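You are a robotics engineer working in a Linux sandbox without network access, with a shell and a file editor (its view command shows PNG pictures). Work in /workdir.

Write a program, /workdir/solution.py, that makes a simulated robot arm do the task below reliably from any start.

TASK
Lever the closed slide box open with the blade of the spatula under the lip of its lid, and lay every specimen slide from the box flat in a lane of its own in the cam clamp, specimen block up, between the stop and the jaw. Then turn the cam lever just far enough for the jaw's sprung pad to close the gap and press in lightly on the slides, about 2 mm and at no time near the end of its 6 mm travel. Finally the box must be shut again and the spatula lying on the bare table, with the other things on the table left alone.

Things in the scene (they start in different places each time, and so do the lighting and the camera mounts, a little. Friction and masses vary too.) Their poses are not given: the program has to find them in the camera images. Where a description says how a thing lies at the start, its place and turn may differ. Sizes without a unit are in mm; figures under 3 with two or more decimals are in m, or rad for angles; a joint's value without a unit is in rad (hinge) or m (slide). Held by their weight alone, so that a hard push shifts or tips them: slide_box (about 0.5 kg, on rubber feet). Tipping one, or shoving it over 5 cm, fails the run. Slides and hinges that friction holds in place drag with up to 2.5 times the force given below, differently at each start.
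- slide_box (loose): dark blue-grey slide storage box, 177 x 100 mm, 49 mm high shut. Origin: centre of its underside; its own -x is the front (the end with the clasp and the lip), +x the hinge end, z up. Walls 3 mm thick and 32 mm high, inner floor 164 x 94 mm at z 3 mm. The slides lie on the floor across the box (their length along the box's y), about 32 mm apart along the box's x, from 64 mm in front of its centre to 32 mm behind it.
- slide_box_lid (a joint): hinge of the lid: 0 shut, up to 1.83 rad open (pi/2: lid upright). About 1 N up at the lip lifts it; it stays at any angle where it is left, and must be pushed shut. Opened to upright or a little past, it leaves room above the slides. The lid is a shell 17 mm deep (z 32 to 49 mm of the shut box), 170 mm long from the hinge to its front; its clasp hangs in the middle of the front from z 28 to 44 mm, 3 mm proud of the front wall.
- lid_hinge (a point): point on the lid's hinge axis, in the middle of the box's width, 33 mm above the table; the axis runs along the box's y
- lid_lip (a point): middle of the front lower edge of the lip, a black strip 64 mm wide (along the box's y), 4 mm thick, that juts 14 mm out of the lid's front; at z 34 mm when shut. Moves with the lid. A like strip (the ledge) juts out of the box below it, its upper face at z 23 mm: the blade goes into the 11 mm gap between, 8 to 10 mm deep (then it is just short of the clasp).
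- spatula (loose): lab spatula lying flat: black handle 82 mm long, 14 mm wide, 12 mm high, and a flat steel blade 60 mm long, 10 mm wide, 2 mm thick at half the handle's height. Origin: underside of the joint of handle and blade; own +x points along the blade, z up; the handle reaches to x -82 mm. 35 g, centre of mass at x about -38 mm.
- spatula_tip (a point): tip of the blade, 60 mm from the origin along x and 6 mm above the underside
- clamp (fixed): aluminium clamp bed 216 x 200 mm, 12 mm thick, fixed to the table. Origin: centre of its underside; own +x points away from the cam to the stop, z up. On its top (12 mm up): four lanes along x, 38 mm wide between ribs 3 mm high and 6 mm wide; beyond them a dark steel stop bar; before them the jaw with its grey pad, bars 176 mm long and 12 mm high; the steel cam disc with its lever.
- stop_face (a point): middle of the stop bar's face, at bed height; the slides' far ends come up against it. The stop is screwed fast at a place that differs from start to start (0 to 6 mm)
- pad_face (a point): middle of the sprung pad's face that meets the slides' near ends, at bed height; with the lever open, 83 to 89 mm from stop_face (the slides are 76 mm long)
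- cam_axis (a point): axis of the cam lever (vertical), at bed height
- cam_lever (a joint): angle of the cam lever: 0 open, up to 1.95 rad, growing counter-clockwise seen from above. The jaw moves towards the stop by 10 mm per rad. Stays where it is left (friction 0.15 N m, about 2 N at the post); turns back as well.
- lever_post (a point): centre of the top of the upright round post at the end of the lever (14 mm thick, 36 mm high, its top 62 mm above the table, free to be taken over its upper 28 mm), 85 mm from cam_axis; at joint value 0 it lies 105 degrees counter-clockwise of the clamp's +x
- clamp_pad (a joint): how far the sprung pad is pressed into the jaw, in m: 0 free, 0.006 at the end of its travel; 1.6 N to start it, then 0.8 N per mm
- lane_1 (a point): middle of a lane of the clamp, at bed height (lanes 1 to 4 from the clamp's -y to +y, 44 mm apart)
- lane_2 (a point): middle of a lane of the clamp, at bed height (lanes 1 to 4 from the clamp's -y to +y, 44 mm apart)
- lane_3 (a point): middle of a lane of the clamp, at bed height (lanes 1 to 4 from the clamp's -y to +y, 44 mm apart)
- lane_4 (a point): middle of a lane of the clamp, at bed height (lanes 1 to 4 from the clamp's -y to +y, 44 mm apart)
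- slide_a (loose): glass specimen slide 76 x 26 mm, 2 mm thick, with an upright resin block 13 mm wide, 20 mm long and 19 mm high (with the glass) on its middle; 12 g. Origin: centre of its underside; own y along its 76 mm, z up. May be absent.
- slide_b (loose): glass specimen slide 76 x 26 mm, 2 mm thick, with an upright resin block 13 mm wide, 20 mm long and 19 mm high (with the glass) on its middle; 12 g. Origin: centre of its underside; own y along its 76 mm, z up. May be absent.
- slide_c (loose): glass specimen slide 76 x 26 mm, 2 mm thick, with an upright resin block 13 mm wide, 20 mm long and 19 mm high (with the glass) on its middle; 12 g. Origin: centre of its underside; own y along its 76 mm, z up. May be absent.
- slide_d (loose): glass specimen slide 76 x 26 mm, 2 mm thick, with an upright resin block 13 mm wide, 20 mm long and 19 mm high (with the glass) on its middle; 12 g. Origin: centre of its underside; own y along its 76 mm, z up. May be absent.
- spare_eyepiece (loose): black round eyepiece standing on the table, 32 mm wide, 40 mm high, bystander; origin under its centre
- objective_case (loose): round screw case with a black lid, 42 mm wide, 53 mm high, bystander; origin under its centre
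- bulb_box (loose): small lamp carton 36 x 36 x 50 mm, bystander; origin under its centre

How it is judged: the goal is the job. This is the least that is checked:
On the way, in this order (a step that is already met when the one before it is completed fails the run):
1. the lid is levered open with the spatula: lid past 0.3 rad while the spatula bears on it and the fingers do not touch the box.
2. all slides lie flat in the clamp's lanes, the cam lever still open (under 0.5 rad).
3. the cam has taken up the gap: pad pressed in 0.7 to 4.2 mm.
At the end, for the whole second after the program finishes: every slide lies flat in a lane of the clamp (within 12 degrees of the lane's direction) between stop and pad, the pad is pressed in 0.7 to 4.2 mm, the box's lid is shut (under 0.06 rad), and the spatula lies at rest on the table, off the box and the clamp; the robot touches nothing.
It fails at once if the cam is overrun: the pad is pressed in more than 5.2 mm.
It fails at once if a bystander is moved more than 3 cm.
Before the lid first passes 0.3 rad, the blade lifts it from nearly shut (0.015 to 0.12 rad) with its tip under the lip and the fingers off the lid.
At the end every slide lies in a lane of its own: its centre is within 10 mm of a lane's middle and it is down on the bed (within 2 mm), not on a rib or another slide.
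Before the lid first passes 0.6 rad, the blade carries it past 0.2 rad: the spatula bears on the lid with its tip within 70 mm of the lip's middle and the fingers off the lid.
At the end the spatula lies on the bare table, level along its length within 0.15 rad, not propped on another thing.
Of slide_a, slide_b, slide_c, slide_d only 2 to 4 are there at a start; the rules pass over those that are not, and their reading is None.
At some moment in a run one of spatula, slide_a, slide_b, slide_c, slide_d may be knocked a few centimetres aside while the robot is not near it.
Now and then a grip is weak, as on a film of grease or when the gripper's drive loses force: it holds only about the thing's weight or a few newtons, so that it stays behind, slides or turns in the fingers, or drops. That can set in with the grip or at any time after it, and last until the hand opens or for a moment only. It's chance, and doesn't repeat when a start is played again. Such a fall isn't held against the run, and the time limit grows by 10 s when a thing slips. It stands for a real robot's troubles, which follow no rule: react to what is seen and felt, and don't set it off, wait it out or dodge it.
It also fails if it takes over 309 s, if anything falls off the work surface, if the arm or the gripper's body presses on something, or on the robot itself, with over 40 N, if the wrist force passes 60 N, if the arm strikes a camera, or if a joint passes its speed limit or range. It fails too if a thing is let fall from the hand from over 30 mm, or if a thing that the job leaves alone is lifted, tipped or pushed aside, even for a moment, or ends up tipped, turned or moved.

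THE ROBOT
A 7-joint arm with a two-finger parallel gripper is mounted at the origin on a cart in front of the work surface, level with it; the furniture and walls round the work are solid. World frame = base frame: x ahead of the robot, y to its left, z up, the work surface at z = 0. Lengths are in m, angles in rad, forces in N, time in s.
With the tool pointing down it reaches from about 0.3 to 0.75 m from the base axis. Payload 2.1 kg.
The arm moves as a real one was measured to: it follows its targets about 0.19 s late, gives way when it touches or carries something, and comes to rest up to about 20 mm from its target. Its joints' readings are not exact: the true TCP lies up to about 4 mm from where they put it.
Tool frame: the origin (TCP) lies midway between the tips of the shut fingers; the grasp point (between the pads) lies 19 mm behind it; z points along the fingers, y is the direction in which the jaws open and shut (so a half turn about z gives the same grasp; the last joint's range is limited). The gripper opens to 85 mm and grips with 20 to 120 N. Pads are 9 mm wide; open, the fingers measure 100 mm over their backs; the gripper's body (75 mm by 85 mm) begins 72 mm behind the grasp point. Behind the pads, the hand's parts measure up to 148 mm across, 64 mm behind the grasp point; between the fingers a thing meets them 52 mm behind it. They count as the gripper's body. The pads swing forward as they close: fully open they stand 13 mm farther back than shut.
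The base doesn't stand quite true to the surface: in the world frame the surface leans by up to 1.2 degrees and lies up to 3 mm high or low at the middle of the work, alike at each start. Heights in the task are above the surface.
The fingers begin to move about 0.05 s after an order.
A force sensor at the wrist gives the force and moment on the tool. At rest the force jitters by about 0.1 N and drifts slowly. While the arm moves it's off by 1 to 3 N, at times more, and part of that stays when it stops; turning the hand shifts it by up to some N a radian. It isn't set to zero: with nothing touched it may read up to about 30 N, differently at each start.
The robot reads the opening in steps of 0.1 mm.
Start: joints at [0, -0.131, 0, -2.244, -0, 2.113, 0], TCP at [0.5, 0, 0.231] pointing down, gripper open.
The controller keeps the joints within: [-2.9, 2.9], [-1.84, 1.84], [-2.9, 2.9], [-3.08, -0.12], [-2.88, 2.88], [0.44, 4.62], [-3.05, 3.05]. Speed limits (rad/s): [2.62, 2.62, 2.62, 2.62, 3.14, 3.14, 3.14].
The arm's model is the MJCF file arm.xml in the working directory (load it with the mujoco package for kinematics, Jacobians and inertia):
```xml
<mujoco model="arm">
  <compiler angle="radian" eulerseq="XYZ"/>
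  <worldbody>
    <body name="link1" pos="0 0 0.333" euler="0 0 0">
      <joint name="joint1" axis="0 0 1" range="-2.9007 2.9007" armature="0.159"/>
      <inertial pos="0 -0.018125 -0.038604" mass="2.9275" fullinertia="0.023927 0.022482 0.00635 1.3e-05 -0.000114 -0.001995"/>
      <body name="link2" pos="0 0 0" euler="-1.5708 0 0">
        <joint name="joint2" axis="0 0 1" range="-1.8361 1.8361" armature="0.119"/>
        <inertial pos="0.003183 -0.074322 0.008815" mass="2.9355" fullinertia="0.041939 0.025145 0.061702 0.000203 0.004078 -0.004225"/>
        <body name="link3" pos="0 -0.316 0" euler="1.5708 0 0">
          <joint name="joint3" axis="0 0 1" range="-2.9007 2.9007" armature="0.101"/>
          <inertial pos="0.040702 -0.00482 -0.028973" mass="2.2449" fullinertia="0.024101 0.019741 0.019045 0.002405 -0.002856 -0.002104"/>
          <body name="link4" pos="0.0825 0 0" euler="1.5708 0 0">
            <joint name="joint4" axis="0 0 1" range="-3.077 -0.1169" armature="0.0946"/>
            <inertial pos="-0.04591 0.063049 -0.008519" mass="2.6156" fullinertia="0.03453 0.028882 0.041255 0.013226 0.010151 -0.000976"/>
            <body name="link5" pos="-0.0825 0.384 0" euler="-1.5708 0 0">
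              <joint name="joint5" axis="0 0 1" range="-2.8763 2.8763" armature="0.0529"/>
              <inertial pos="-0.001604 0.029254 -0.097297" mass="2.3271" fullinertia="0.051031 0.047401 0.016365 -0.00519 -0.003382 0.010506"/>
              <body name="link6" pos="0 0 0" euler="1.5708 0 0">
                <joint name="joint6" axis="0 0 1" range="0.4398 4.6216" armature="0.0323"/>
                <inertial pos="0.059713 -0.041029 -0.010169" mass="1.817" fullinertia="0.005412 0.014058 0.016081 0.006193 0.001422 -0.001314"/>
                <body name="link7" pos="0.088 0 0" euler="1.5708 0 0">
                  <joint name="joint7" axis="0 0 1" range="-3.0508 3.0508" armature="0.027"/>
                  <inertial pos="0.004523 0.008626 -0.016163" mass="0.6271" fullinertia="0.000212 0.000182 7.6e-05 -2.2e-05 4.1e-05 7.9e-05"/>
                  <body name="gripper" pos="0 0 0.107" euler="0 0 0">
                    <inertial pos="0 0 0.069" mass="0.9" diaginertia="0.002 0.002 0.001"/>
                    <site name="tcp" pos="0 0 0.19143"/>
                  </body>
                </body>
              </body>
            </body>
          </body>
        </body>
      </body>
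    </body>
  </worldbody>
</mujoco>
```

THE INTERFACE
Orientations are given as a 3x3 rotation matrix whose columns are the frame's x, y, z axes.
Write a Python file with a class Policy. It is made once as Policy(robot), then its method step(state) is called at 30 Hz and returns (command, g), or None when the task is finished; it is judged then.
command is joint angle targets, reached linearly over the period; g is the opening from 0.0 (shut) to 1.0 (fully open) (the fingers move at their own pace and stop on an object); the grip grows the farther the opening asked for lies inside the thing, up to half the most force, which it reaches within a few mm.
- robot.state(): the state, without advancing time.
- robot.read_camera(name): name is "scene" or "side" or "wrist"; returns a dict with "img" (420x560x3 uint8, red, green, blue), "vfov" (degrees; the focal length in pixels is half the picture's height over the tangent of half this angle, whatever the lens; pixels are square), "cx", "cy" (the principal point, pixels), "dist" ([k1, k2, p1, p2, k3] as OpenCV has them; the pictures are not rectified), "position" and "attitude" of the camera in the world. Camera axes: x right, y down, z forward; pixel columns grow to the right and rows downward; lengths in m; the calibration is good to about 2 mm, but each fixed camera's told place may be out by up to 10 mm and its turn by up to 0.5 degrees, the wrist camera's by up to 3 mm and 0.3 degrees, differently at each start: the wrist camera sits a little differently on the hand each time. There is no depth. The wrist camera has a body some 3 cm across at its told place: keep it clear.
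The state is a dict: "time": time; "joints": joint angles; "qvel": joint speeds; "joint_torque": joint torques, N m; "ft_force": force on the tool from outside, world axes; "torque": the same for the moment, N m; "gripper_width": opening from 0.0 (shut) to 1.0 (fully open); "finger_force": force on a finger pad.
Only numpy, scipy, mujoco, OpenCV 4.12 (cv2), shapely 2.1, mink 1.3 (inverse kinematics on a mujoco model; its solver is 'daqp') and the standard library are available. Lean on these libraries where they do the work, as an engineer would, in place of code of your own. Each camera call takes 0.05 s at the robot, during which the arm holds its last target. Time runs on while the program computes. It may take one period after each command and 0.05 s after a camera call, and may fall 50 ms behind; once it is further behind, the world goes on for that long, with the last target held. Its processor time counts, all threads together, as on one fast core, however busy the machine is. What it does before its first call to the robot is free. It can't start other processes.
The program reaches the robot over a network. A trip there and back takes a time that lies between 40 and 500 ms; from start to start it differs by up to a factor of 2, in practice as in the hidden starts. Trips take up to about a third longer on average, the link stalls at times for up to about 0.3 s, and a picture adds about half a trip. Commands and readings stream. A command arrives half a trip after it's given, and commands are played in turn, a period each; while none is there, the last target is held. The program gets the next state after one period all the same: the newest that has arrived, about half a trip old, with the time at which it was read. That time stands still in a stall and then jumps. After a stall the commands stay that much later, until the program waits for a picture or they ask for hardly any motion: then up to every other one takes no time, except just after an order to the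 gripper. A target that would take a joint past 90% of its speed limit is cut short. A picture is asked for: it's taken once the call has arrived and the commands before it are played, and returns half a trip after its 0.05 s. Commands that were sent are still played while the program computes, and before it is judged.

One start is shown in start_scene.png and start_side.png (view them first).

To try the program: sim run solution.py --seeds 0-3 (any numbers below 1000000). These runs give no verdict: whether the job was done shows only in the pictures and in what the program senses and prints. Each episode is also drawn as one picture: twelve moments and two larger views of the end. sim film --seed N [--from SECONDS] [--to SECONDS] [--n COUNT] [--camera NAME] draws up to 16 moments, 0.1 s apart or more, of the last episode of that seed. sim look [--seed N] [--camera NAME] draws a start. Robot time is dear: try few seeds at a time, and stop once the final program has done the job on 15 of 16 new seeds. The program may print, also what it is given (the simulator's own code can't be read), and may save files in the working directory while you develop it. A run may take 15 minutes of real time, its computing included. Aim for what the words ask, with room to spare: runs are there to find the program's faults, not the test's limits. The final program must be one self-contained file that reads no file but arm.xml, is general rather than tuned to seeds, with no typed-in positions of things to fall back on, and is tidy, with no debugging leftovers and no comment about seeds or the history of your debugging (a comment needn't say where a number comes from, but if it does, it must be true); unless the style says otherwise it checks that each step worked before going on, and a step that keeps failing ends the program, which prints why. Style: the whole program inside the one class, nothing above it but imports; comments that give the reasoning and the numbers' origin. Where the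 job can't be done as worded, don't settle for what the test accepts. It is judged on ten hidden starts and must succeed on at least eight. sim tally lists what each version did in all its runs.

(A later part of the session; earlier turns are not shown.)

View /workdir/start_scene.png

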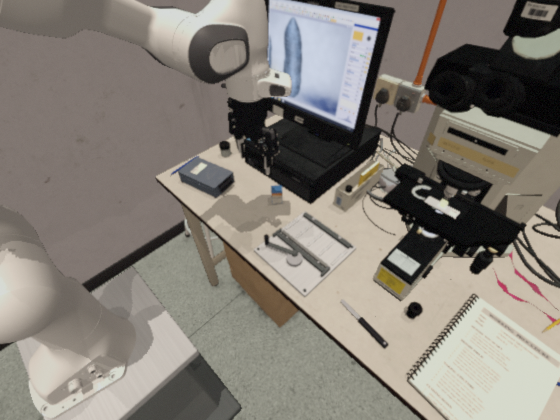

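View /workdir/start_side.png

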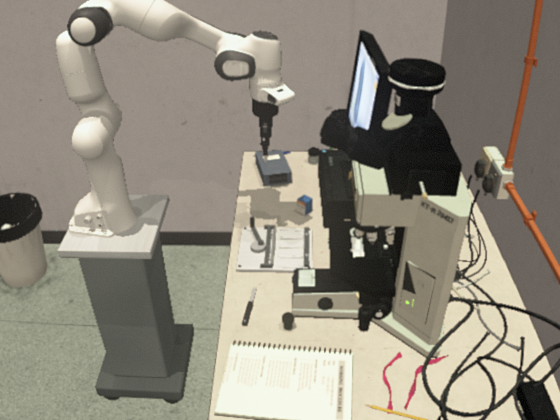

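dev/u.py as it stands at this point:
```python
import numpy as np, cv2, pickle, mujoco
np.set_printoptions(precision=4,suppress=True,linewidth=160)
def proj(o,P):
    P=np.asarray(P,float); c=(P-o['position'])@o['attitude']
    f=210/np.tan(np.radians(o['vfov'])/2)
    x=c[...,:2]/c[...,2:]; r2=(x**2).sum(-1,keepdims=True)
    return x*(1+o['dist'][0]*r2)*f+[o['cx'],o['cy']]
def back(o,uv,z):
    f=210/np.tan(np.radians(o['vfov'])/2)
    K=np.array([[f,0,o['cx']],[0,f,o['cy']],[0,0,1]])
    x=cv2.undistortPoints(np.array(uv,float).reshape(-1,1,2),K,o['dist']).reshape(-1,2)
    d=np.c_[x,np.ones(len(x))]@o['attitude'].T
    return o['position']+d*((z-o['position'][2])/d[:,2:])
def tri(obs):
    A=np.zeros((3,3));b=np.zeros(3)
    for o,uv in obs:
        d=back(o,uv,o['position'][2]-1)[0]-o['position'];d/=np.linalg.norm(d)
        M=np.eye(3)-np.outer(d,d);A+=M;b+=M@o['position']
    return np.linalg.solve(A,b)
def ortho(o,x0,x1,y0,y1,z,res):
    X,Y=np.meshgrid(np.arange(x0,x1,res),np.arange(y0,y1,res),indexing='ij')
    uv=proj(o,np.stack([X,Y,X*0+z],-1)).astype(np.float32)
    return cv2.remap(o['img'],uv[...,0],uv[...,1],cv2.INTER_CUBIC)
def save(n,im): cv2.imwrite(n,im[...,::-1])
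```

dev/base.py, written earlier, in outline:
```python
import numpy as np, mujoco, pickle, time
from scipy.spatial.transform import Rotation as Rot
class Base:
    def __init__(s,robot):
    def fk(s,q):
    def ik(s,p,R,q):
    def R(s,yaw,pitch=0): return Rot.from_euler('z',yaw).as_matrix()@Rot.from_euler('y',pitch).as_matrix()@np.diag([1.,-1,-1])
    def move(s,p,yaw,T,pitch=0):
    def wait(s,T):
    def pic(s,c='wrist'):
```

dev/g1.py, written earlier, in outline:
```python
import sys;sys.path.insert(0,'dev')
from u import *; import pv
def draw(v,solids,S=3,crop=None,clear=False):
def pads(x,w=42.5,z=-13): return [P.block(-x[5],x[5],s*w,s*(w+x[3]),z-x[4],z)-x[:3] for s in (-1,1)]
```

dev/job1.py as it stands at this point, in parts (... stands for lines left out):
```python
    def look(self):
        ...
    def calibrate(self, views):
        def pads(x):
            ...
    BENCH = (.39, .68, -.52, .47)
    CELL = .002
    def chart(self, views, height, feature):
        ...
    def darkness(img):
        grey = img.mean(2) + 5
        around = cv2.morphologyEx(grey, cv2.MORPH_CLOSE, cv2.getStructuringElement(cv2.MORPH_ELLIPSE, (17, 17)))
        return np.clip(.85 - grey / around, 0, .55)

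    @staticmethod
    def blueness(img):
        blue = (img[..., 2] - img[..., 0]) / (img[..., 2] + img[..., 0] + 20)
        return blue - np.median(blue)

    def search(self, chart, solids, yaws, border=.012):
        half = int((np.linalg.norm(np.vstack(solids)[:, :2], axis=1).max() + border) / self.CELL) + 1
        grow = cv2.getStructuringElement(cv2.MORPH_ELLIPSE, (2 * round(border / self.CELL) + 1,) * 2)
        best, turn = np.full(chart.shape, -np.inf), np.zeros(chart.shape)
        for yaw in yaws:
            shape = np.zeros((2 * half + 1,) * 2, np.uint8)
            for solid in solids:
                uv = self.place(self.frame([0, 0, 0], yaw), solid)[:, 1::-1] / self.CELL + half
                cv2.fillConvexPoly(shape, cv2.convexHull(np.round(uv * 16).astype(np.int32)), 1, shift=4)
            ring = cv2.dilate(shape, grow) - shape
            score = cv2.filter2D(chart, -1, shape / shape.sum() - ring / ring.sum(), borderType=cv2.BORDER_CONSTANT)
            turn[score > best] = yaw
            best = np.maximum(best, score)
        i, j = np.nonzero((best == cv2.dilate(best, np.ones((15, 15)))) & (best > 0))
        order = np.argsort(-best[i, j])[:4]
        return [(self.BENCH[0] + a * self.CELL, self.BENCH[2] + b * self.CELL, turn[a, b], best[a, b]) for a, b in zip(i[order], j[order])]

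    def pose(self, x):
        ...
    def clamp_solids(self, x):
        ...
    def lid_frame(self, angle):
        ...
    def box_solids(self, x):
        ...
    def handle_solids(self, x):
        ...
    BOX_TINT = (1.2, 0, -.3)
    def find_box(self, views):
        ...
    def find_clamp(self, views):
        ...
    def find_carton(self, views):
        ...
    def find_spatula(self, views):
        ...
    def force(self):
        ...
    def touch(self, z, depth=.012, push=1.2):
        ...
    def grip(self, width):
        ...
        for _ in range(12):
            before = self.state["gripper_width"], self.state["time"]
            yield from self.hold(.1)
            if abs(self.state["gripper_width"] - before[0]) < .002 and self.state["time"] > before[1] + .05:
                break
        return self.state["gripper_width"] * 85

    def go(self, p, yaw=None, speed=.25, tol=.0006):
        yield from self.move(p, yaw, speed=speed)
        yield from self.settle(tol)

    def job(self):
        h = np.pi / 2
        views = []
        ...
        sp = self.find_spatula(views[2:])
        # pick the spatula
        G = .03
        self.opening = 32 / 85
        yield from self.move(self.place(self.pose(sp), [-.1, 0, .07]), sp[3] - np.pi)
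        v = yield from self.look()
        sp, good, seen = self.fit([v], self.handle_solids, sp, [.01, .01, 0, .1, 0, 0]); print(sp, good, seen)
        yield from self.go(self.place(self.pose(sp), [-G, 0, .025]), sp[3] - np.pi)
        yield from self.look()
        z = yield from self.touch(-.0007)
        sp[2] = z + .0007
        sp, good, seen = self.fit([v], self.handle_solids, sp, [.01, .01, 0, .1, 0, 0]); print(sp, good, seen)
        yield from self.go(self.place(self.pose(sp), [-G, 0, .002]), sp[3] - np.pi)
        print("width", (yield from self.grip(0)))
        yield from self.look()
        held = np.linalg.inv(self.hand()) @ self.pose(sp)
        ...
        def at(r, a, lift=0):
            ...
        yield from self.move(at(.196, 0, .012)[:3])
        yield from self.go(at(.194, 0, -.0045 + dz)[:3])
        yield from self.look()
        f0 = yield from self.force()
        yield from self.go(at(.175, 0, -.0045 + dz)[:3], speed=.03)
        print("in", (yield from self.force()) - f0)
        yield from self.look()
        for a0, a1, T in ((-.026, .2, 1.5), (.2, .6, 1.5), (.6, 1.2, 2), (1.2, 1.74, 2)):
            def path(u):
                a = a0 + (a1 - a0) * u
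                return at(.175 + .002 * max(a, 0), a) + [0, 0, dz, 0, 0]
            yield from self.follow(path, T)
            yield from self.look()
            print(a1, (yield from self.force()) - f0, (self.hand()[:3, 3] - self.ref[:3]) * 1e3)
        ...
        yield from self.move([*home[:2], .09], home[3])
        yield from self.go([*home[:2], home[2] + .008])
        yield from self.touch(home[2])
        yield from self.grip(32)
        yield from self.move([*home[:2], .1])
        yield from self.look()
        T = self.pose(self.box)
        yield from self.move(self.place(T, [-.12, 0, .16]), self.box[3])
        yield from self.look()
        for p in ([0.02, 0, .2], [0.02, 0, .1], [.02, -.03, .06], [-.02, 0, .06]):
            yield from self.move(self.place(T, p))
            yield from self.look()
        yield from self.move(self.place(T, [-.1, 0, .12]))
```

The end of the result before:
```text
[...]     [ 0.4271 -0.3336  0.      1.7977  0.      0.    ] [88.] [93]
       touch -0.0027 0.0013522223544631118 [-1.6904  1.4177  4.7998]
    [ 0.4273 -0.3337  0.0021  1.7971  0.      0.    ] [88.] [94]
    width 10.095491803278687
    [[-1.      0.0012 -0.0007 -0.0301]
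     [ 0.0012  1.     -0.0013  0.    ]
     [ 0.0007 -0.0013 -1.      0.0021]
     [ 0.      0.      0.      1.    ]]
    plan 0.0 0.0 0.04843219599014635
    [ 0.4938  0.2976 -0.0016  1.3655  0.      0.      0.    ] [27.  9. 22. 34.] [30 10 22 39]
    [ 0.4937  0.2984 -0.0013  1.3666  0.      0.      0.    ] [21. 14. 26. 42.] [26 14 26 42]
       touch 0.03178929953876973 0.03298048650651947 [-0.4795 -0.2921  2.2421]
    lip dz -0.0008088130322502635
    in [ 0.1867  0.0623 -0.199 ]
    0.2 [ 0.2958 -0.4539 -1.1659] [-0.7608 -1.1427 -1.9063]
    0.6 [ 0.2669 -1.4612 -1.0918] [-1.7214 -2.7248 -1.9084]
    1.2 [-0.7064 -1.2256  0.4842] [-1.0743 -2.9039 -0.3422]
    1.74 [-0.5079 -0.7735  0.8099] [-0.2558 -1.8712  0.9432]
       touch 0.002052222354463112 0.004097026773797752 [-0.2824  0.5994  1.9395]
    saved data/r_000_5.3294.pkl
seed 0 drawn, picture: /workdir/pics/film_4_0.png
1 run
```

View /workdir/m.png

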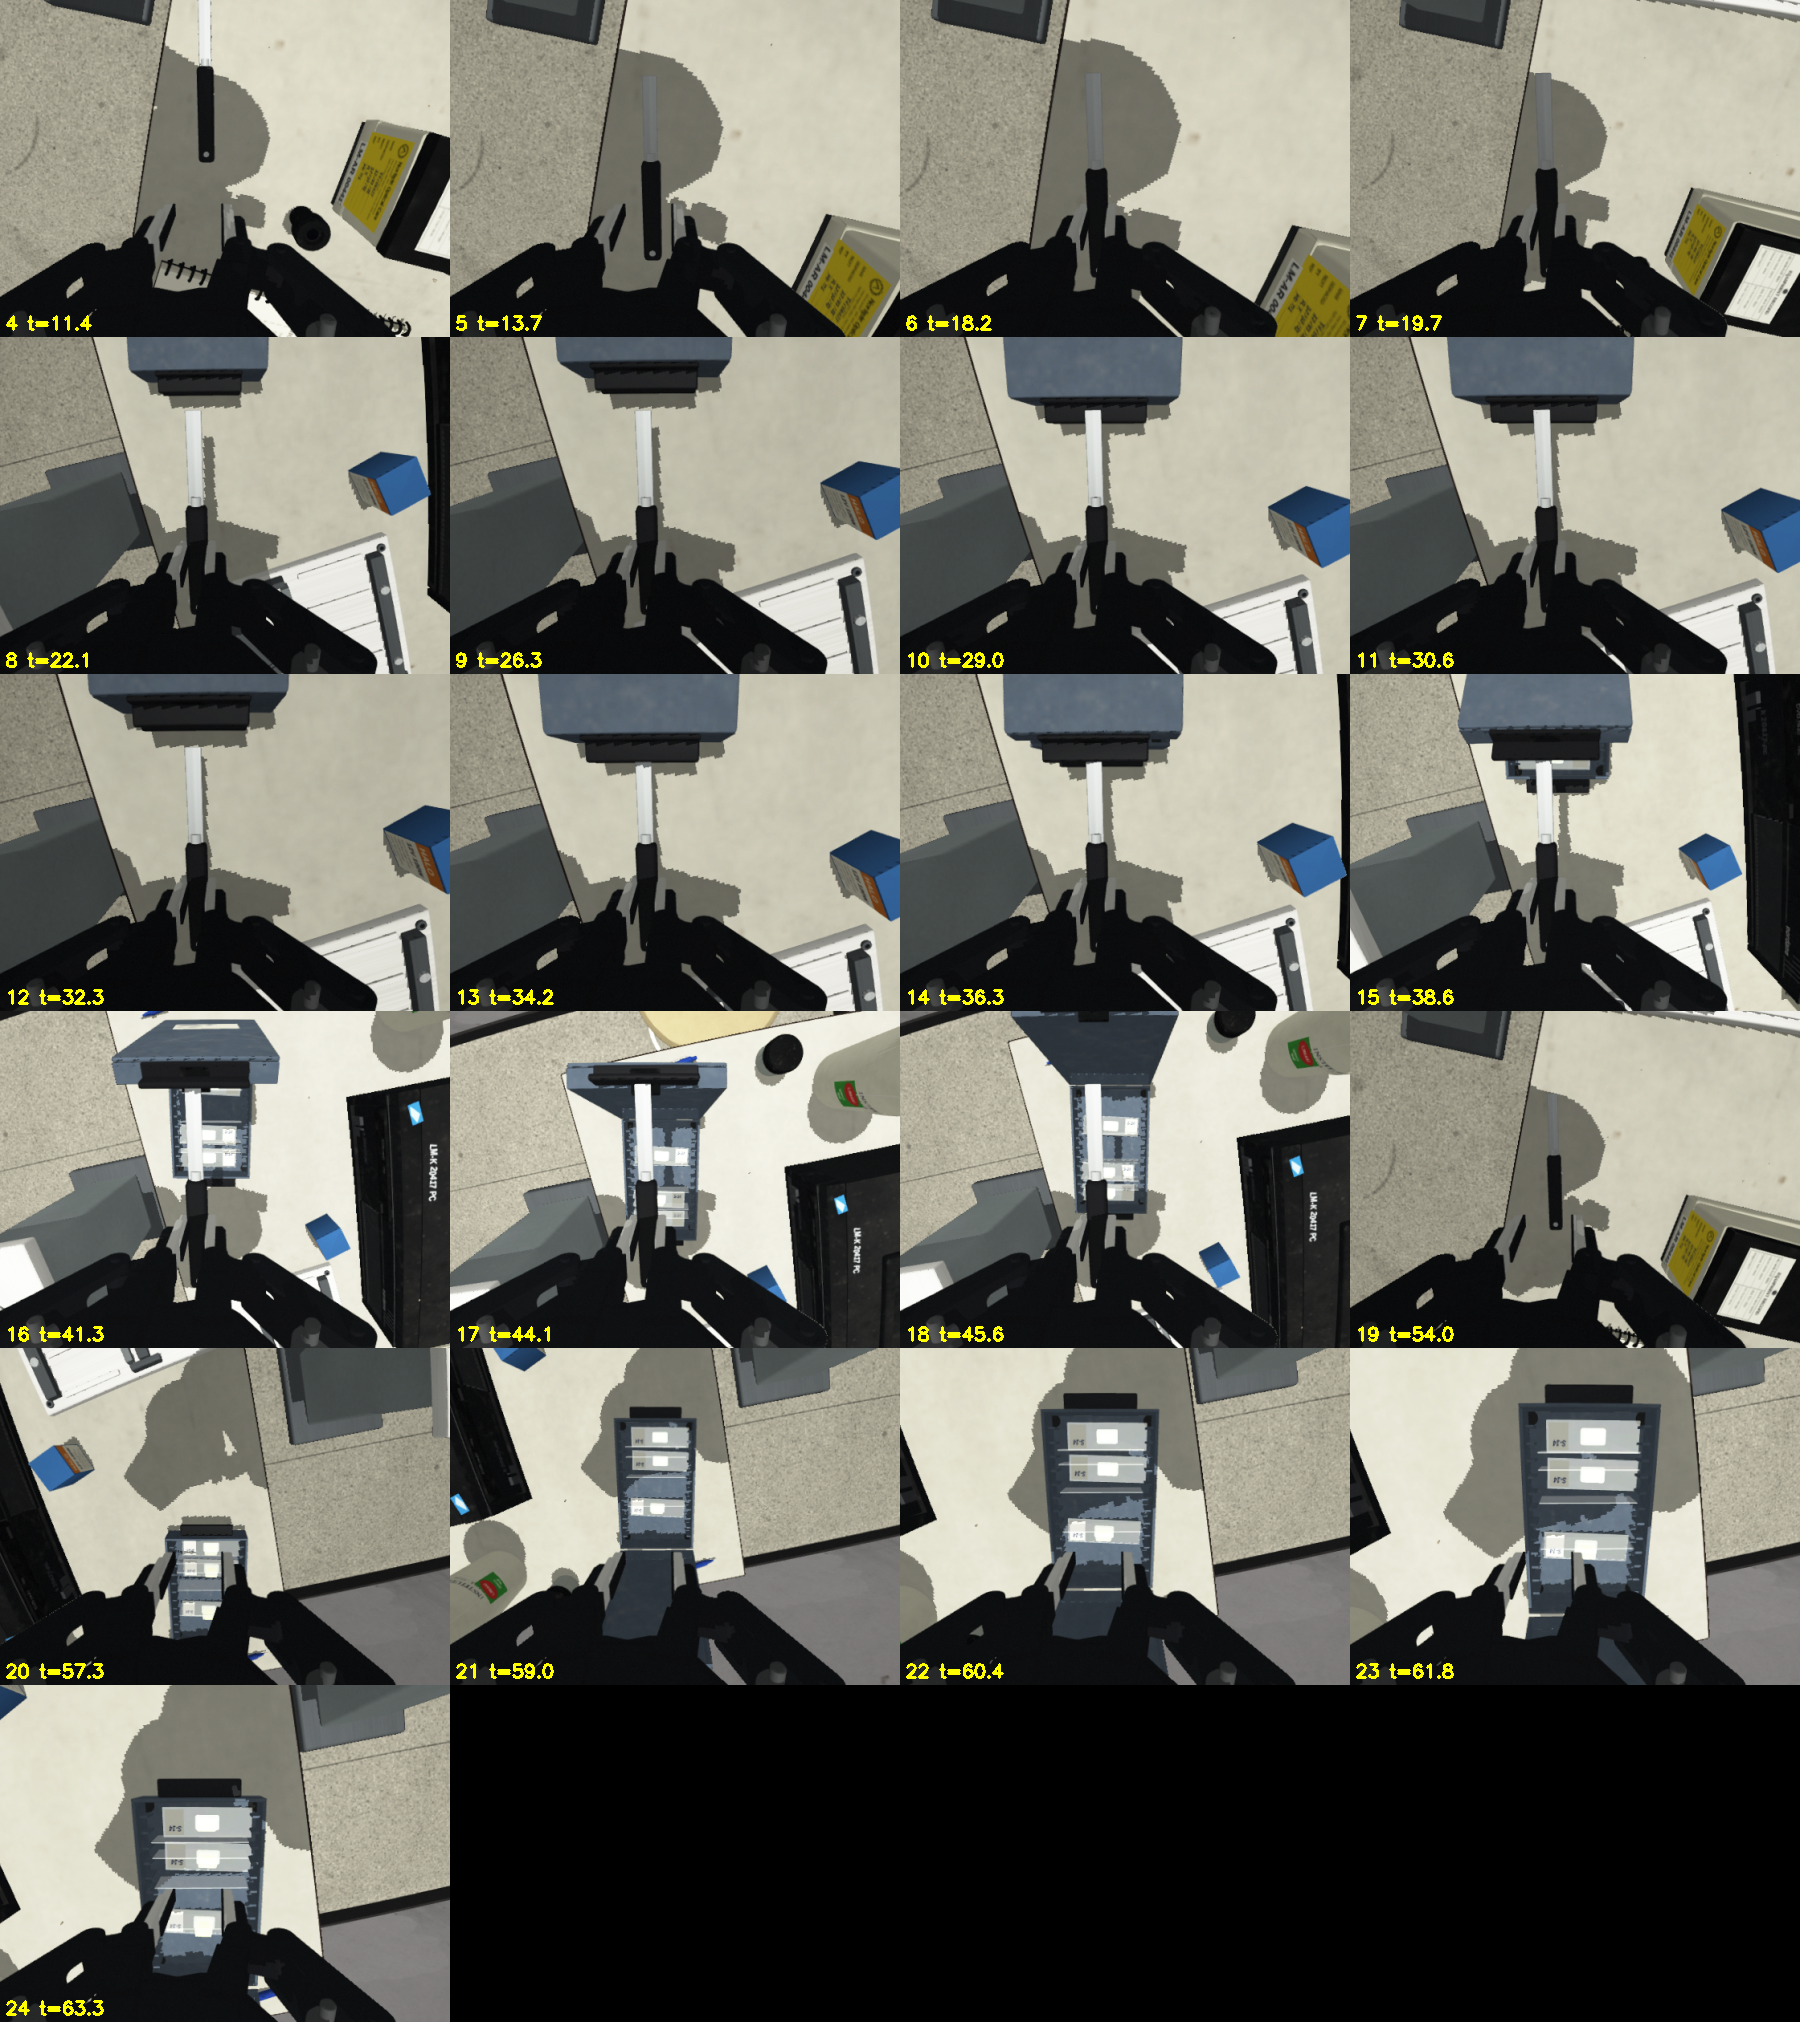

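```bash
cd /workdir; python - <<'E'
import sys,glob;sys.path.insert(0,'dev')
from u import *; from base import Base
b=Base(None)
log,pics,notes=pickle.load(open(glob.glob('data/r_000*')[0],'rb'))
z=lambda i,y0,y1,x0,x1,S:cv2.resize(pics[i]['img'][y0:y1,x0:x1],None,fx=S,fy=S,interpolation=cv2.INTER_CUBIC)
save('m.png',np.vstack([np.hstack([z(23,40,280,180,405,4),z(24,100,340,135,360,4)]),np.hstack([z(7,140,380,130,355,4),z(17,40,280,130,355,4)])]))
for st,c,g,ref in log[::3]:
    if 13.5<st['time']<19 or 50<st['time']<53.5: print('%.2f'%st['time'],(ref[:3]*1e3).round(1),((b.fk(st['joints'])[0]-ref[:3])*1e3).round(1),st['ft_force'].round(1),'%.1f %.1f %.1f'%(g*85,st['gripper_width']*85,st['finger_force']))
for t,k,o in notes: print('%.1f %d %.2f %.2f'%(t,k,o[0]*1e3,o[1]*1e3),end=' | ')
E
```

View /workdir/m.png

```text
13.75 [ 433.9 -362.9   25. ] [0.2 0.1 0.1] [  8.7   6.2 -17.1] 32.0 32.0 0.0
13.86 [ 433.9 -362.9   25. ] [0.2 0.1 0.1] [  8.7   6.1 -17.1] 32.0 32.0 0.0
13.97 [ 433.9 -362.9   24.4] [0.2 0.1 0.8] [  8.7   6.2 -17. ] 32.0 32.0 0.0
14.07 [ 433.9 -362.9   21. ] [0.2 0.1 4.1] [  8.8   6.2 -17. ] 32.0 32.0 0.0
14.17 [ 433.9 -362.9   14.8] [ 0.2  0.1 10.3] [  8.7   6.3 -16.8] 32.0 32.0 0.0
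14.28 [ 433.9 -362.9    7.5] [-0.   0.2 15.9] [  8.7   6.  -16.6] 32.0 32.0 0.0
14.37 [ 433.9 -362.9    1.3] [-0.1  0.3 18.1] [  8.7   6.2 -16.7] 32.0 32.0 0.0
14.47 [ 433.9 -362.9   -2.1] [-0.3  0.4 15. ] [  9.    6.1 -16.7] 32.0 32.0 0.0
14.55 [ 433.9 -362.9   -2.7] [-0.3  0.5  9.8] [  8.8   6.1 -17.5] 32.0 32.0 0.0
14.66 [ 433.9 -362.9   -2.7] [-0.3  0.5  3.9] [ 4.8 11.2  7.1] 32.0 32.0 15.3
14.76 [ 433.9 -362.9   -2.7] [ 1.1 -0.3  4.7] [  8.9   6.1 -17. ] 32.0 32.0 0.0
14.87 [ 433.9 -362.9   -2.7] [ 1.  -0.3  4. ] [  6.7   8.  -10.5] 32.0 32.0 3.7
14.94 [ 433.9 -362.9   -2.7] [ 1.1 -0.3  4.1] [  7.1   7.7 -10.6] 32.0 32.0 3.7
15.07 [ 433.9 -362.9   -2.7] [ 1.1 -0.3  4. ] [  7.    7.5 -12.9] 32.0 32.0 1.9
15.16 [ 433.9 -362.9   -2.6] [ 1.1 -0.3  4. ] [  7.    7.5 -12.8] 32.0 32.0 2.0
15.27 [ 433.9 -362.9   -0. ] [ 1.  -0.3  1.4] [  7.1   7.5 -12.1] 32.0 32.0 2.5
15.37 [ 434.  -362.9    3.5] [ 0.9 -0.3 -2.2] [  7.    7.6 -12.2] 32.0 32.0 2.4
15.47 [ 434.  -362.9    4.1] [ 0.7 -0.2 -2.3] [  8.7   6.  -17.4] 32.0 32.0 0.0
15.54 [ 434.  -362.9    4.1] [ 0.3  0.1 -1.2] [  8.6   5.8 -17.3] 32.0 32.0 0.0
15.65 [ 434.  -362.9    4.1] [-0.2  0.5  0. ] [  9.2   5.9 -16.9] 32.0 32.0 0.0
15.76 [ 434.  -362.9    4.1] [-0.7  0.9 -0.3] [  9.3   6.3 -17.2] 32.0 32.0 0.0
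15.85 [ 434.  -362.9    4.1] [-0.7  0.9 -0.3] [  9.1   6.3 -17.1] 32.0 32.0 0.0
15.97 [ 434.  -362.9    4.1] [-0.6  0.9 -0.2] [  9.1   6.4 -17.2] 32.0 32.0 0.0
16.07 [ 434.  -362.9    4.1] [-0.5  0.8 -0.1] [  9.    6.3 -17.4] 32.0 32.0 0.0
16.17 [ 434.  -362.9    4.1] [0.1 0.7 0.1] [  8.9   6.3 -17.2] 32.0 32.0 0.0
16.26 [ 434.  -362.9    4.1] [0.6 0.8 0.2] [  8.9   6.3 -17.1] 32.0 32.0 0.0
16.36 [ 434.  -362.9    4.1] [0.8 0.8 0.3] [  8.8   6.2 -17. ] 32.0 32.0 0.0
16.40 [ 434.  -362.9    4.1] [0.8 0.8 0.3] [  8.6   6.2 -17.1] 32.0 32.0 0.0
16.55 [ 434.  -362.9    4.1] [0.8 0.7 0.3] [  8.7   6.4 -17.1] 32.0 32.0 0.0
16.68 [ 434.  -362.9    4.1] [0.7 0.7 0.2] [  8.8   6.4 -17. ] 32.0 32.0 0.0
16.76 [ 434.  -362.9    4.1] [0.4 0.5 0.1] [  8.7   6.5 -17.2] 32.0 32.0 0.0
16.86 [ 434.  -362.9    4.1] [ 0.1  0.2 -0. ] [  8.9   6.2 -17.2] 32.0 32.0 0.0
16.95 [ 434.  -362.9    4.1] [-0.1  0.1 -0.1] [  8.9   6.  -17.2] 32.0 32.0 0.0
17.07 [ 434.  -362.9    4.1] [-0.3 -0.  -0.2] [  8.9   6.2 -17. ] 32.0 32.0 0.0
17.18 [ 434.  -362.9    4.1] [-0.4 -0.1 -0.3] [  8.8   6.2 -17.1] 0.0 32.0 0.0
17.27 [ 434.  -362.9    4.1] [-0.4 -0.1 -0.3] [  8.9   6.2 -17.1] 0.0 32.0 0.0
17.36 [ 434.  -362.9    4.1] [-0.3 -0.1 -0.3] [  8.8   6.1 -17.2] 0.0 30.6 0.0
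17.47 [ 434.  -362.9    4.1] [-0.3 -0.  -0.3] [  9.2   5.8 -17.1] 0.0 14.9 0.0
17.57 [ 434.  -362.9    4.1] [ 0.  -0.1  0. ] [  9.    6.1 -17.7] 0.0 10.1 62.3
17.67 [ 434.  -362.9    4.1] [ 0.  -0.1  0. ] [  8.6   5.9 -17. ] 0.0 10.1 62.4
17.77 [ 434.  -362.9    4.1] [ 0.  -0.1  0.1] [  8.6   6.  -17. ] 0.0 10.1 62.4
17.86 [ 434.  -362.9    4.1] [ 0.  -0.1  0.1] [  8.7   6.1 -17.1] 0.0 10.1 62.4
17.97 [ 434.  -362.9    4.1] [ 0.  -0.1  0. ] [  8.6   5.9 -17. ] 0.0 10.1 62.4
18.30 [ 434.  -362.9    6.7] [ 0.  -0.2 -2.6] [  8.8   6.  -17. ] 0.0 10.1 62.4
18.38 [ 434.  -362.9   19.9] [  0.1  -0.1 -15.8] [  8.6   6.  -17. ] 0.0 10.1 62.5
18.51 [ 434.  -362.9   42.8] [  0.   -0.1 -38.4] [  8.7   6.  -18.6] 0.0 10.1 62.3
18.62 [ 434.  -362.9   67.3] [  0.1  -0.2 -57.3] [  8.4   6.7 -18.2] 0.0 10.1 62.3
18.68 [ 434.  -362.9   84.3] [  0.3  -0.4 -67.9] [  8.4   6.4 -18.8] 0.0 10.1 62.3
18.81 [ 434.  -362.9   89.9] [  0.3  -0.4 -53.1] [  9.5   7.4 -17.9] 0.0 10.1 62.4
18.91 [ 434.  -362.9   90. ] [  0.3  -0.5 -31.9] [  9.3   6.1 -17.1] 0.0 10.1 62.4
50.08 [ 434.  -362.9   12.1] [ 0.4  0.7 -0.5] [  8.9   5.9 -17.3] 0.0 10.1 62.4
50.16 [ 434.  -362.9   12.1] [ 0.3  0.7 -0.5] [  8.9   5.9 -17.3] 0.0 10.1 62.4
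50.27 [ 434.  -362.9   12.1] [ 0.3  0.7 -0.5] [  8.9   5.9 -17.3] 0.0 10.1 62.4
50.38 [ 434.  -362.9   12.1] [ 0.3  0.6 -0.3] [  9.    5.9 -17.3] 0.0 10.1 62.4
50.46 [ 434.  -362.9   12.1] [ 0.4  0.8 -0.2] [  8.8   6.1 -17.3] 0.0 10.1 62.4
50.57 [ 434.  -362.9   12.1] [ 0.5  0.9 -0. ] [  8.9   6.1 -17.5] 0.0 10.1 62.3
50.67 [ 434.  -362.9   12.1] [0.5 1.  0. ] [  8.8   6.2 -17.4] 0.0 10.1 62.4
50.73 [ 434.  -362.9   12.1] [0.4 1.  0. ] [  8.8   6.1 -17.3] 0.0 10.1 62.3
50.88 [ 434.  -362.9   12.1] [0.3 0.8 0.1] [  8.7   6.3 -17.4] 0.0 10.1 62.3
50.98 [ 434.  -362.9   12.1] [0.2 0.5 0.1] [  8.8   6.1 -17.5] 0.0 10.1 62.3
51.08 [ 434.  -362.9   12.1] [0.  0.2 0.1] [  8.8   6.  -17.4] 0.0 10.1 62.3
51.17 [ 434.  -362.9   11.9] [-0.   0.2  0.3] [  8.7   6.  -17.5] 0.0 10.1 62.3
51.27 [ 434.  -362.9    8.1] [-0.   0.2  4.1] [  8.7   6.  -17.4] 0.0 10.1 62.3
51.37 [ 434.  -362.9    2.8] [-0.   0.1  9.4] [  8.9   6.  -17.5] 0.0 10.1 62.3
51.46 [ 434.  -362.9    2.1] [-0.1  0.1  9.4] [  8.8   6.2 -16.7] 0.0 10.1 62.3
51.57 [ 434.  -362.9    2.1] [-0.1  0.1  4.2] [  9.1   6.5 -17.5] 0.0 10.1 62.3
51.67 [ 434.  -362.9    2.1] [ 0.9 -0.8  2.6] [  8.9   6.  -17.8] 0.0 10.1 62.3
51.77 [ 434.  -362.9    2.1] [ 1.2 -1.2  2.9] [  8.7   5.9 -17.2] 0.0 10.1 62.3
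51.87 [ 434.  -362.9    2.1] [ 1. -1.  2.] [  9.1   5.9 -16.7] 0.0 10.1 62.4
51.97 [ 434.  -362.9    2.1] [ 1.1 -1.   2. ] [  8.5   6.7 -15.5] 0.0 10.1 62.6
52.08 [ 434.  -362.9    2.1] [ 1.1 -1.1  2. ] [  8.4   6.6 -15.5] 32.0 10.1 62.6
52.17 [ 434.  -362.9    2.1] [ 1.1 -1.   2. ] [  8.5   6.6 -15.5] 32.0 10.1 62.6
52.24 [ 434.  -362.9    2.1] [ 1.1 -1.   2.1] [  8.4   6.5 -15.5] 32.0 10.1 62.6
52.37 [ 434.  -362.9    2.1] [ 0.8 -0.8  1.3] [  8.7   6.  -17.4] 32.0 27.1 0.0
52.46 [ 434.  -362.9    2.1] [ 0.7 -0.7  0.6] [  8.6   5.9 -17. ] 32.0 32.0 0.0
52.55 [ 434.  -362.9    2.2] [ 0.6 -0.6  0.1] [  8.8   5.9 -17.2] 32.0 32.0 0.0
52.66 [ 434.  -362.9    7. ] [ 0.6 -0.6 -4.9] [  8.8   6.  -17.3] 32.0 32.0 0.0
52.77 [ 434.  -362.9   22.6] [  0.6  -0.6 -20.5] [  8.8   6.  -17.3] 32.0 32.0 0.0
52.85 [ 434.  -362.9   46.7] [  0.6  -0.7 -44.3] [  9.    6.1 -17.8] 32.0 32.0 0.0
52.94 [ 434.  -362.9   72.1] [  0.6  -0.7 -65.5] [  8.9   6.  -18.8] 32.0 32.0 0.0
53.08 [ 434.  -362.9   91.1] [  1.3  -1.2 -63.1] [  8.2   6.2 -17.9] 32.0 32.0 0.0
53.17 [ 434.  -362.9   99.3] [  1.8  -1.6 -49.1] [  8.4   6.1 -16.2] 32.0 32.0 0.0
53.27 [ 434.  -362.9  100. ] [  2.   -1.8 -25.7] [  9.    5.5 -15.7] 32.0 32.0 0.0
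53.38 [ 434.  -362.9  100. ] [ 1.7 -1.5 -7.5] [  8.4   6.7 -15.9] 32.0 32.0 0.0
53.47 [ 434.  -362.9  100. ] [ 1.  -1.  -1.4] [  8.4   6.3 -15.5] 32.0 32.0 0.0
12.7 0 1.17 1.17 | 13.2 1 0.44 0.42 | 15.8 0 1.21 1.29 | 16.4 1 1.20 1.51 | 16.7 2 0.97 1.15 | 17.2 3 0.47 1.99 | 23.4 0 2.12 2.87 | 24.0 1 1.08 1.34 | 24.4 2 1.12 1.24 | 25.0 3 1.54 2.09 | 25.6 4 0.59 0.76 | 27.2 0 0.60 1.87 | 27.7 1 0.77 2.38 | 28.2 2 0.27 0.58 | 31.8 0 0.58 1.09 | 33.5 0 0.43 1.59 | 49.4 0 2.07 4.63 | 50.0 1 1.03 1.44 | 50.6 2 1.04 0.81 | 51.0 3 0.44 0.20 |
```

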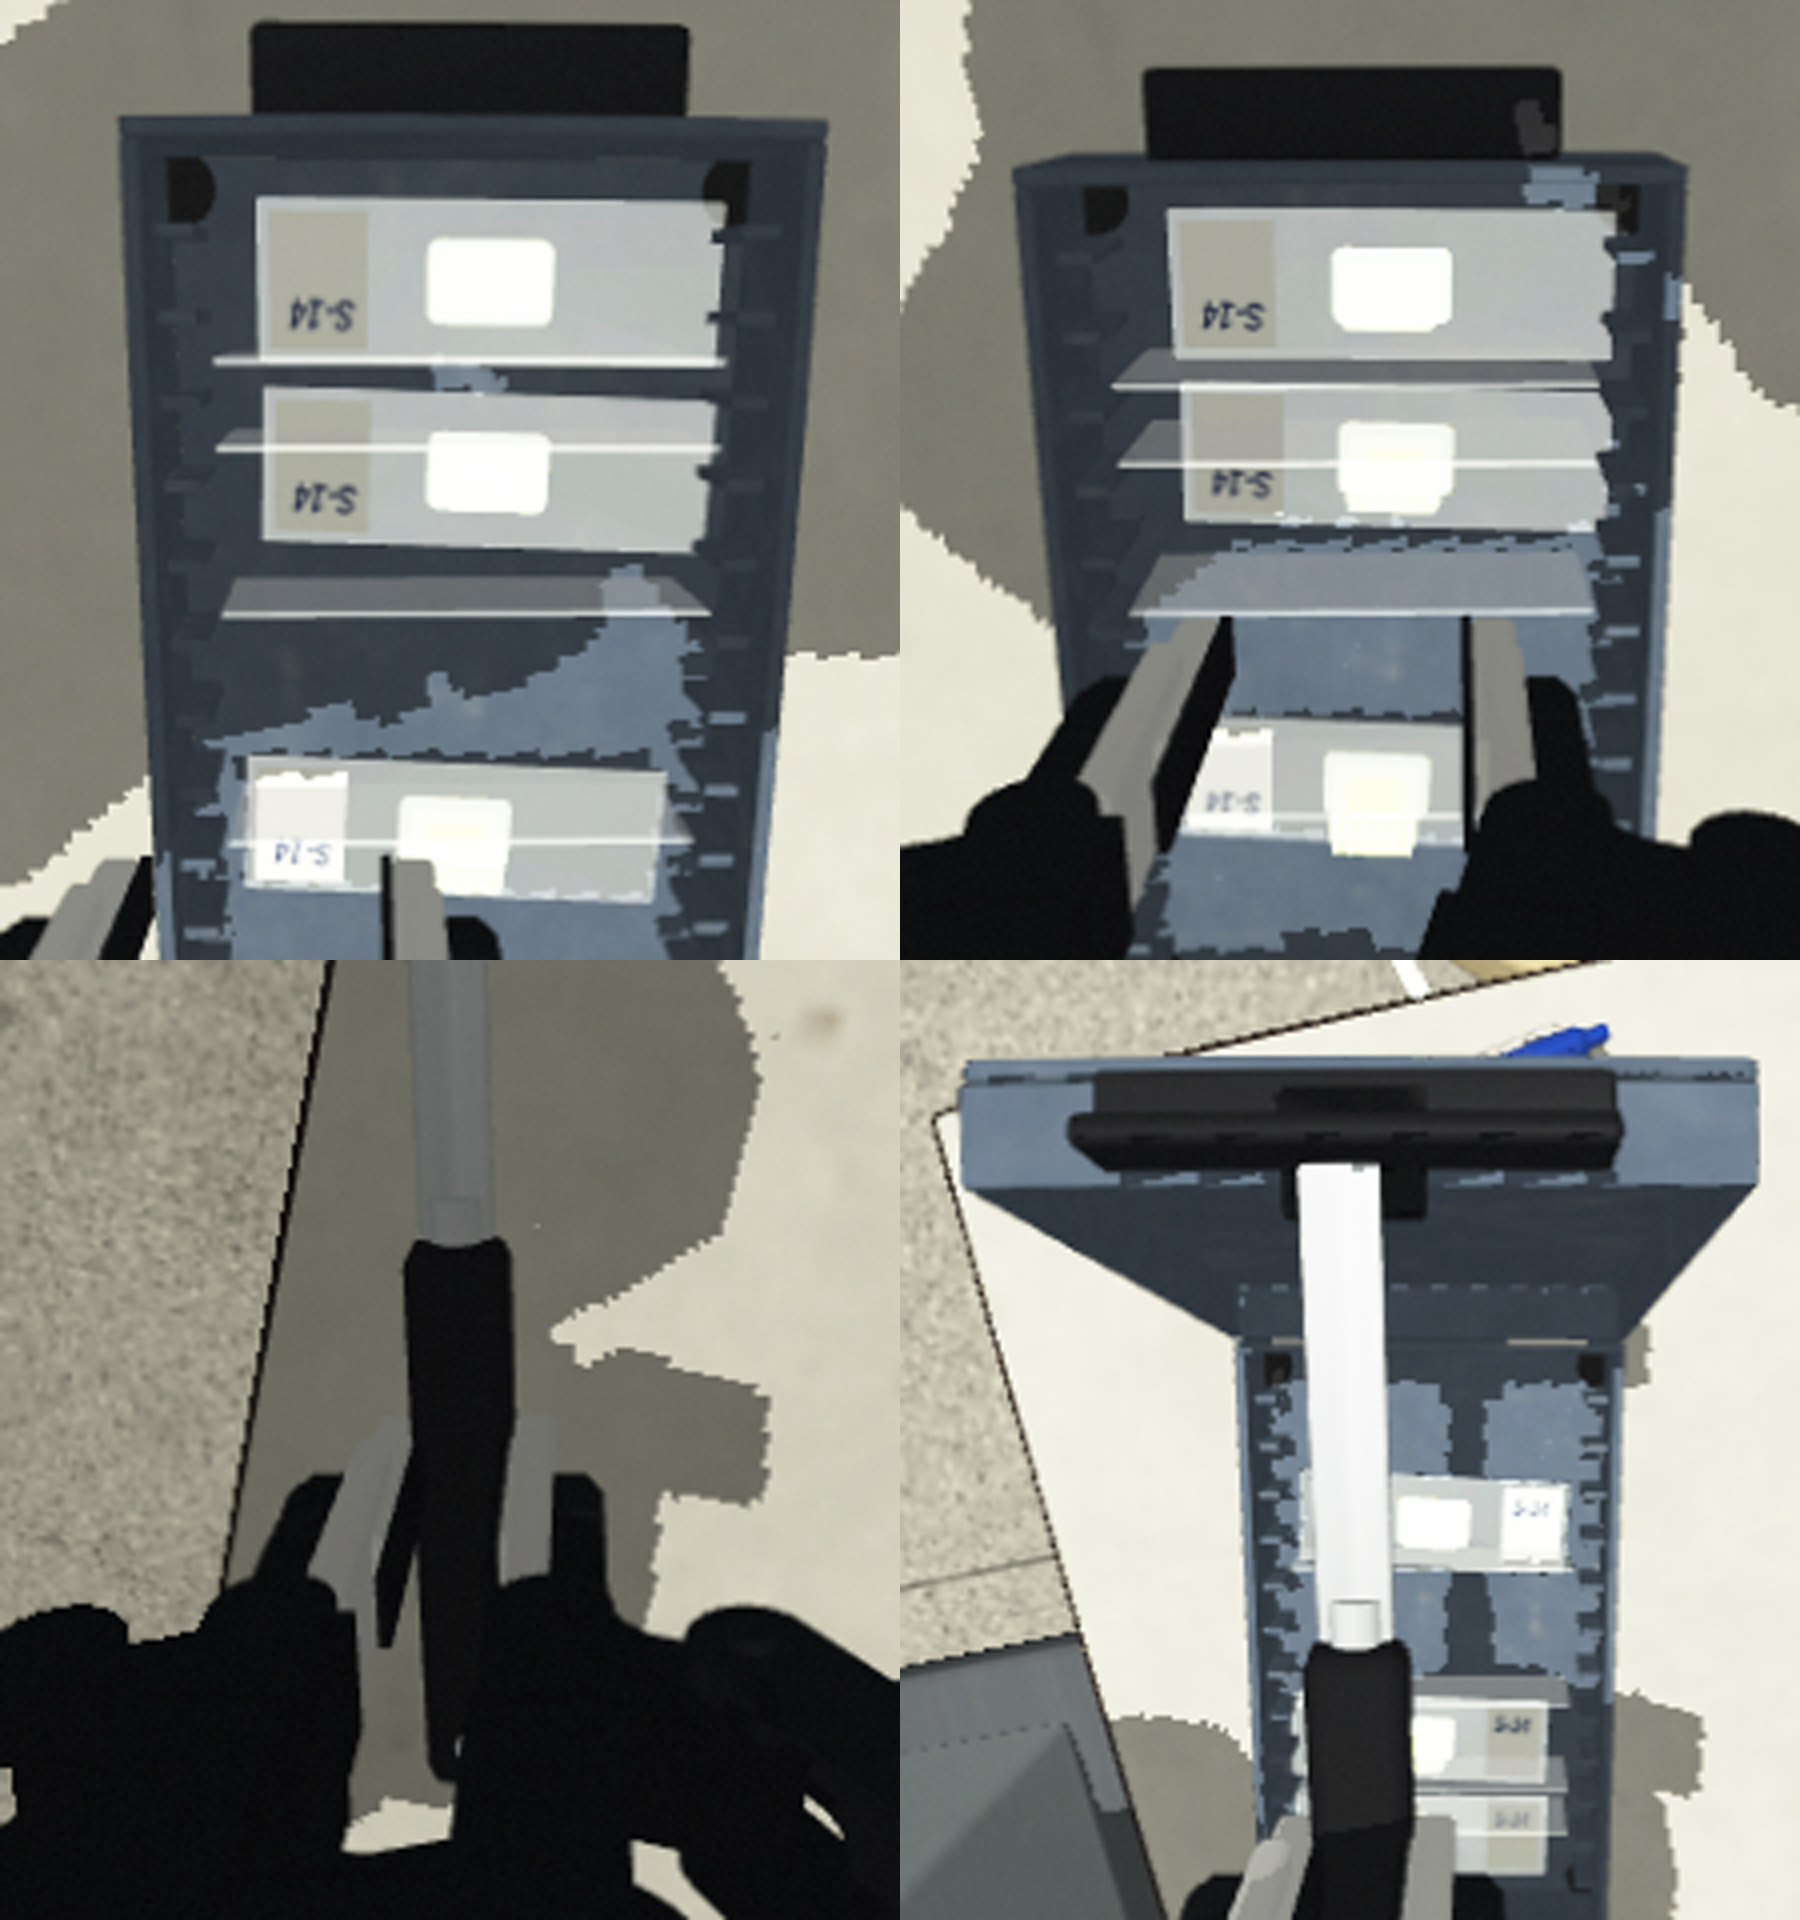

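```bash
cd /workdir; python - <<'E'
s=open('dev/job1.py').read()
s=s.replace("cv2.getStructuringElement(cv2.MORPH_ELLIPSE, (17, 17)))","np.ones((19, 19), np.uint8))")
s=s.replace("""        yield from self.go(self.place(self.pose(sp), [-G, 0, .025]), sp[3] - np.pi)
        yield from self.look()
""","""        yield from self.go(self.place(self.pose(sp), [-G, 0, .025]), sp[3] - np.pi)
        yield from self.move([*self.ref[:2], .007])
""").replace("tol=.0006):\n        yield from self.move(p, yaw","tol=.0009):\n        yield from self.move(p, yaw")
s=s.replace("for a0, a1, T in ((-.026, .2, 1.5), (.2, .6, 1.5), (.6, 1.2, 2), (1.2, 1.74, 2)):","for a0, a1, T in ((-.026, .45, 2), (.45, 1.74, 3.5)):")
i=s.index("        yield from self.move(self.place(T, [-.12, 0, .16]), self.box[3])")
s=s[:i]+'''        cy = self.clamp[3] + np.pi / 2
        yield from self.move(self.place(self.pose(self.clamp), [.03, .06, .09]), cy)
        v = yield from self.look()
        self.clamp, good, seen = self.fit([v], self.clamp_solids, self.clamp, [.01, .01, .003, .1, .003, .003, .2, 3, 0]); print(self.clamp, good, seen)
        for lane in range(5):
            yield from self.move(self.place(T, [.02, 0, .09]), self.box[3])
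            v = yield from self.look()
            slides = self.find_slides([v])
            if not slides:
                break
            s = slides[0]
            self.opening = 34 / 85
            yield from self.go(self.place(self.pose(s), [0, 0, .035]), s[3])
            f0 = yield from self.force()
            yield from self.go(self.place(self.pose(s), [0, 0, .006]), s[3], speed=.05)
            print("down", (yield from self.force()) - f0, "width", (yield from self.grip(0)))
            yield from self.move([*self.ref[:2], .085])
            yield from self.look()
            def spot(z):
                pad = -4.4 + 10 * self.clamp[6]
                return self.place(self.pose(self.clamp), [(pad + self.clamp[7]) / 2000, -.066 + .044 * lane, z])
            if lane == 0:
                yield from self.move([.52, .12, .085], cy)
                yield from self.look()
            yield from self.move(spot(.085), cy)
            yield from self.move(spot(.036))
            v = yield from self.look()
            self.clamp, good, seen = self.fit([v], self.clamp_solids, self.clamp, [.003, .003, .002, .02, 0, 0, 0, 0, 0], (5, 3, 2)); print(self.clamp, good, seen)
            yield from self.go(spot(.036), tol=.0006)
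            yield from self.move(spot(.022), speed=.04)
            z = yield from self.touch(spot(.018)[2]); print("bed", z - spot(.018)[2])
            yield from self.grip(34)
            yield from self.move(spot(.085))
            yield from self.look()
        C = self.pose(self.clamp)
        def inspect():
            yield from self.move([*self.ref[:2], .09])
            yield from self.move(self.place(C, [.02, .06, .085]), cy)
            v = yield from self.look()
            x, good, seen = self.fit([v], self.clamp_solids, self.clamp, [.01, .01, .003, .1, .003, .003, .2, 3, 2]); print("inspect", x, good, seen, "press", -4.4 + 10 * x[6] + 76 - x[7])
            self.clamp = x
        yield from inspect()
        yield from self.move(self.place(C, [.06, .06, .085]), cy)
        yield from self.look()
        a0, a1 = self.clamp[6], (self.clamp[7] - 76 + 2 + 4.4) / 10
        def post(a, z):
            d = np.radians(105) + a
            return np.r_[self.place(self.pose(self.clamp), [-.0432 + .085 * np.cos(d), .085 * np.sin(d), z]), self.clamp[3] + d - np.pi, 0]
        p = post(a0, .085)
        yield from self.go(p[:3], p[3])
        yield from self.look()
        yield from self.go(post(a0, .042)[:3])
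        f0 = yield from self.force()
        print("post", (yield from self.grip(0)), (yield from self.force()) - f0)
        yield from self.follow(lambda u: post(a0 + (a1 - a0) * u, .042), 3.5)
        yield from self.rest()
        print("turned", a1, (yield from self.force()) - f0, (self.hand()[:3, 3] - self.ref[:3]) * 1e3)
        keep = self.level.copy()
        yield from self.settle(.001)
        self.level = keep
        print("turned", a1, (yield from self.force()) - f0, (self.hand()[:3, 3] - self.ref[:3]) * 1e3)
        self.trim[:] = 0; self.side[:] = 0
        yield from self.grip(34)
        self.clamp[6], self.clamp[8] = a1, 2
        yield from inspect()
        self.opening = 0
        def lid(a, up=0):
            return np.r_[self.place(T @ self.lid_frame(a), [-.152, .025, .016 + up]) + T[:3, 0] * .0045, self.box[3], 0]
        yield from self.move(self.place(T, [-.02, .025, .25]), self.box[3])
        yield from self.move([*lid(1.83, .012)[:2], .25])
        yield from self.look()
        yield from self.move(lid(1.83, .012)[:3])
        yield from self.move(lid(1.78)[:3])
        yield from self.follow(lambda u: lid(1.78 + (.03 - 1.78) * u), 5)
        yield from self.rest()
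        z = yield from self.touch(lid(0)[2], push=3); print("lid", z - lid(0)[2])
        yield from self.move([*self.ref[:2], .12])
        yield from self.move(self.place(T, [.04, 0, .15]))
        yield from self.look()

    def find_slides(self, views):
        T = self.pose(self.box)
        chart = self.chart(views, .02, lambda img: img.mean(2) / 255)
        out = []
        for x, y, yaw, score in self.search(chart, [self.block(-6.5, 6.5, -10, 10, 0, 1)], self.box[3] + np.array([-.2, 0, .2]), .006, 12, 7):
            if (np.abs(self.place(np.linalg.inv(T), [x, y, 0])[:2]) > [.08, .02]).any():
                continue
            x0 = [x, y, self.box[2] + .003, yaw, 0, 0]
            g, good, seen = self.fit(views, lambda x: [self.place(self.pose(x), self.block(-13, 13, -38, 38, 1, 2))], x0, [.005, .005, 0, .2, 0, 0], (6, 4, 3, 2), (-.4, -.4, -.2))
            b, good2, seen2 = self.fit(views, lambda x: [self.place(self.pose(x), self.block(-6.3, 6.3, -9.8, 9.8, 3, 19))], g, [.005, .005, 0, .05, 0, 0], (4, 3, 2), (-.4, -.4, -.2))
            print("slide", score, g, good, seen, b, good2, seen2)
            if good[0] > .4 * seen[0] and good2[0] > .3 * seen2[0]:
                out.append(g)
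        return sorted(out, key=lambda g: g[1])
'''
s=s.replace("yaws, border=.012):","yaws, border=.012, count=4, apart=15):").replace("np.ones((15, 15))","np.ones((apart, apart))").replace("[:4]\n","[:count]\n")
open('dev/job1.py','w').write(s)
E
cat dev/ctl.py dev/vis.py dev/job1.py > dev/pv.py; cat dev/pv.py dev/tail.py > dev/p3.py
cat > dev/t2.py <<'E'
from g1 import *
import glob
pics=pickle.load(open(glob.glob('data/r_000*')[0],'rb'))[1]
for i in (22,23):
    o=pics[i];P.eye=o['eye'];P.box=o['box'];print(P.find_slides([P.digest(o,o['st'])]))
E
python dev/t2.py
```

```text
[]
slide 0.35083138942718506 [0.4958 0.3299 0.0017 1.1565 0.     0.    ] [18.] [67] [0.4932 0.327  0.0017 1.1736 0.     0.    ] [6.] [33]
slide 0.3294222950935364 [0.5001 0.322  0.0017 1.3635 0.     0.    ] [32.] [84] [0.502  0.3246 0.0017 1.3508 0.     0.    ] [16.] [29]
[]
```

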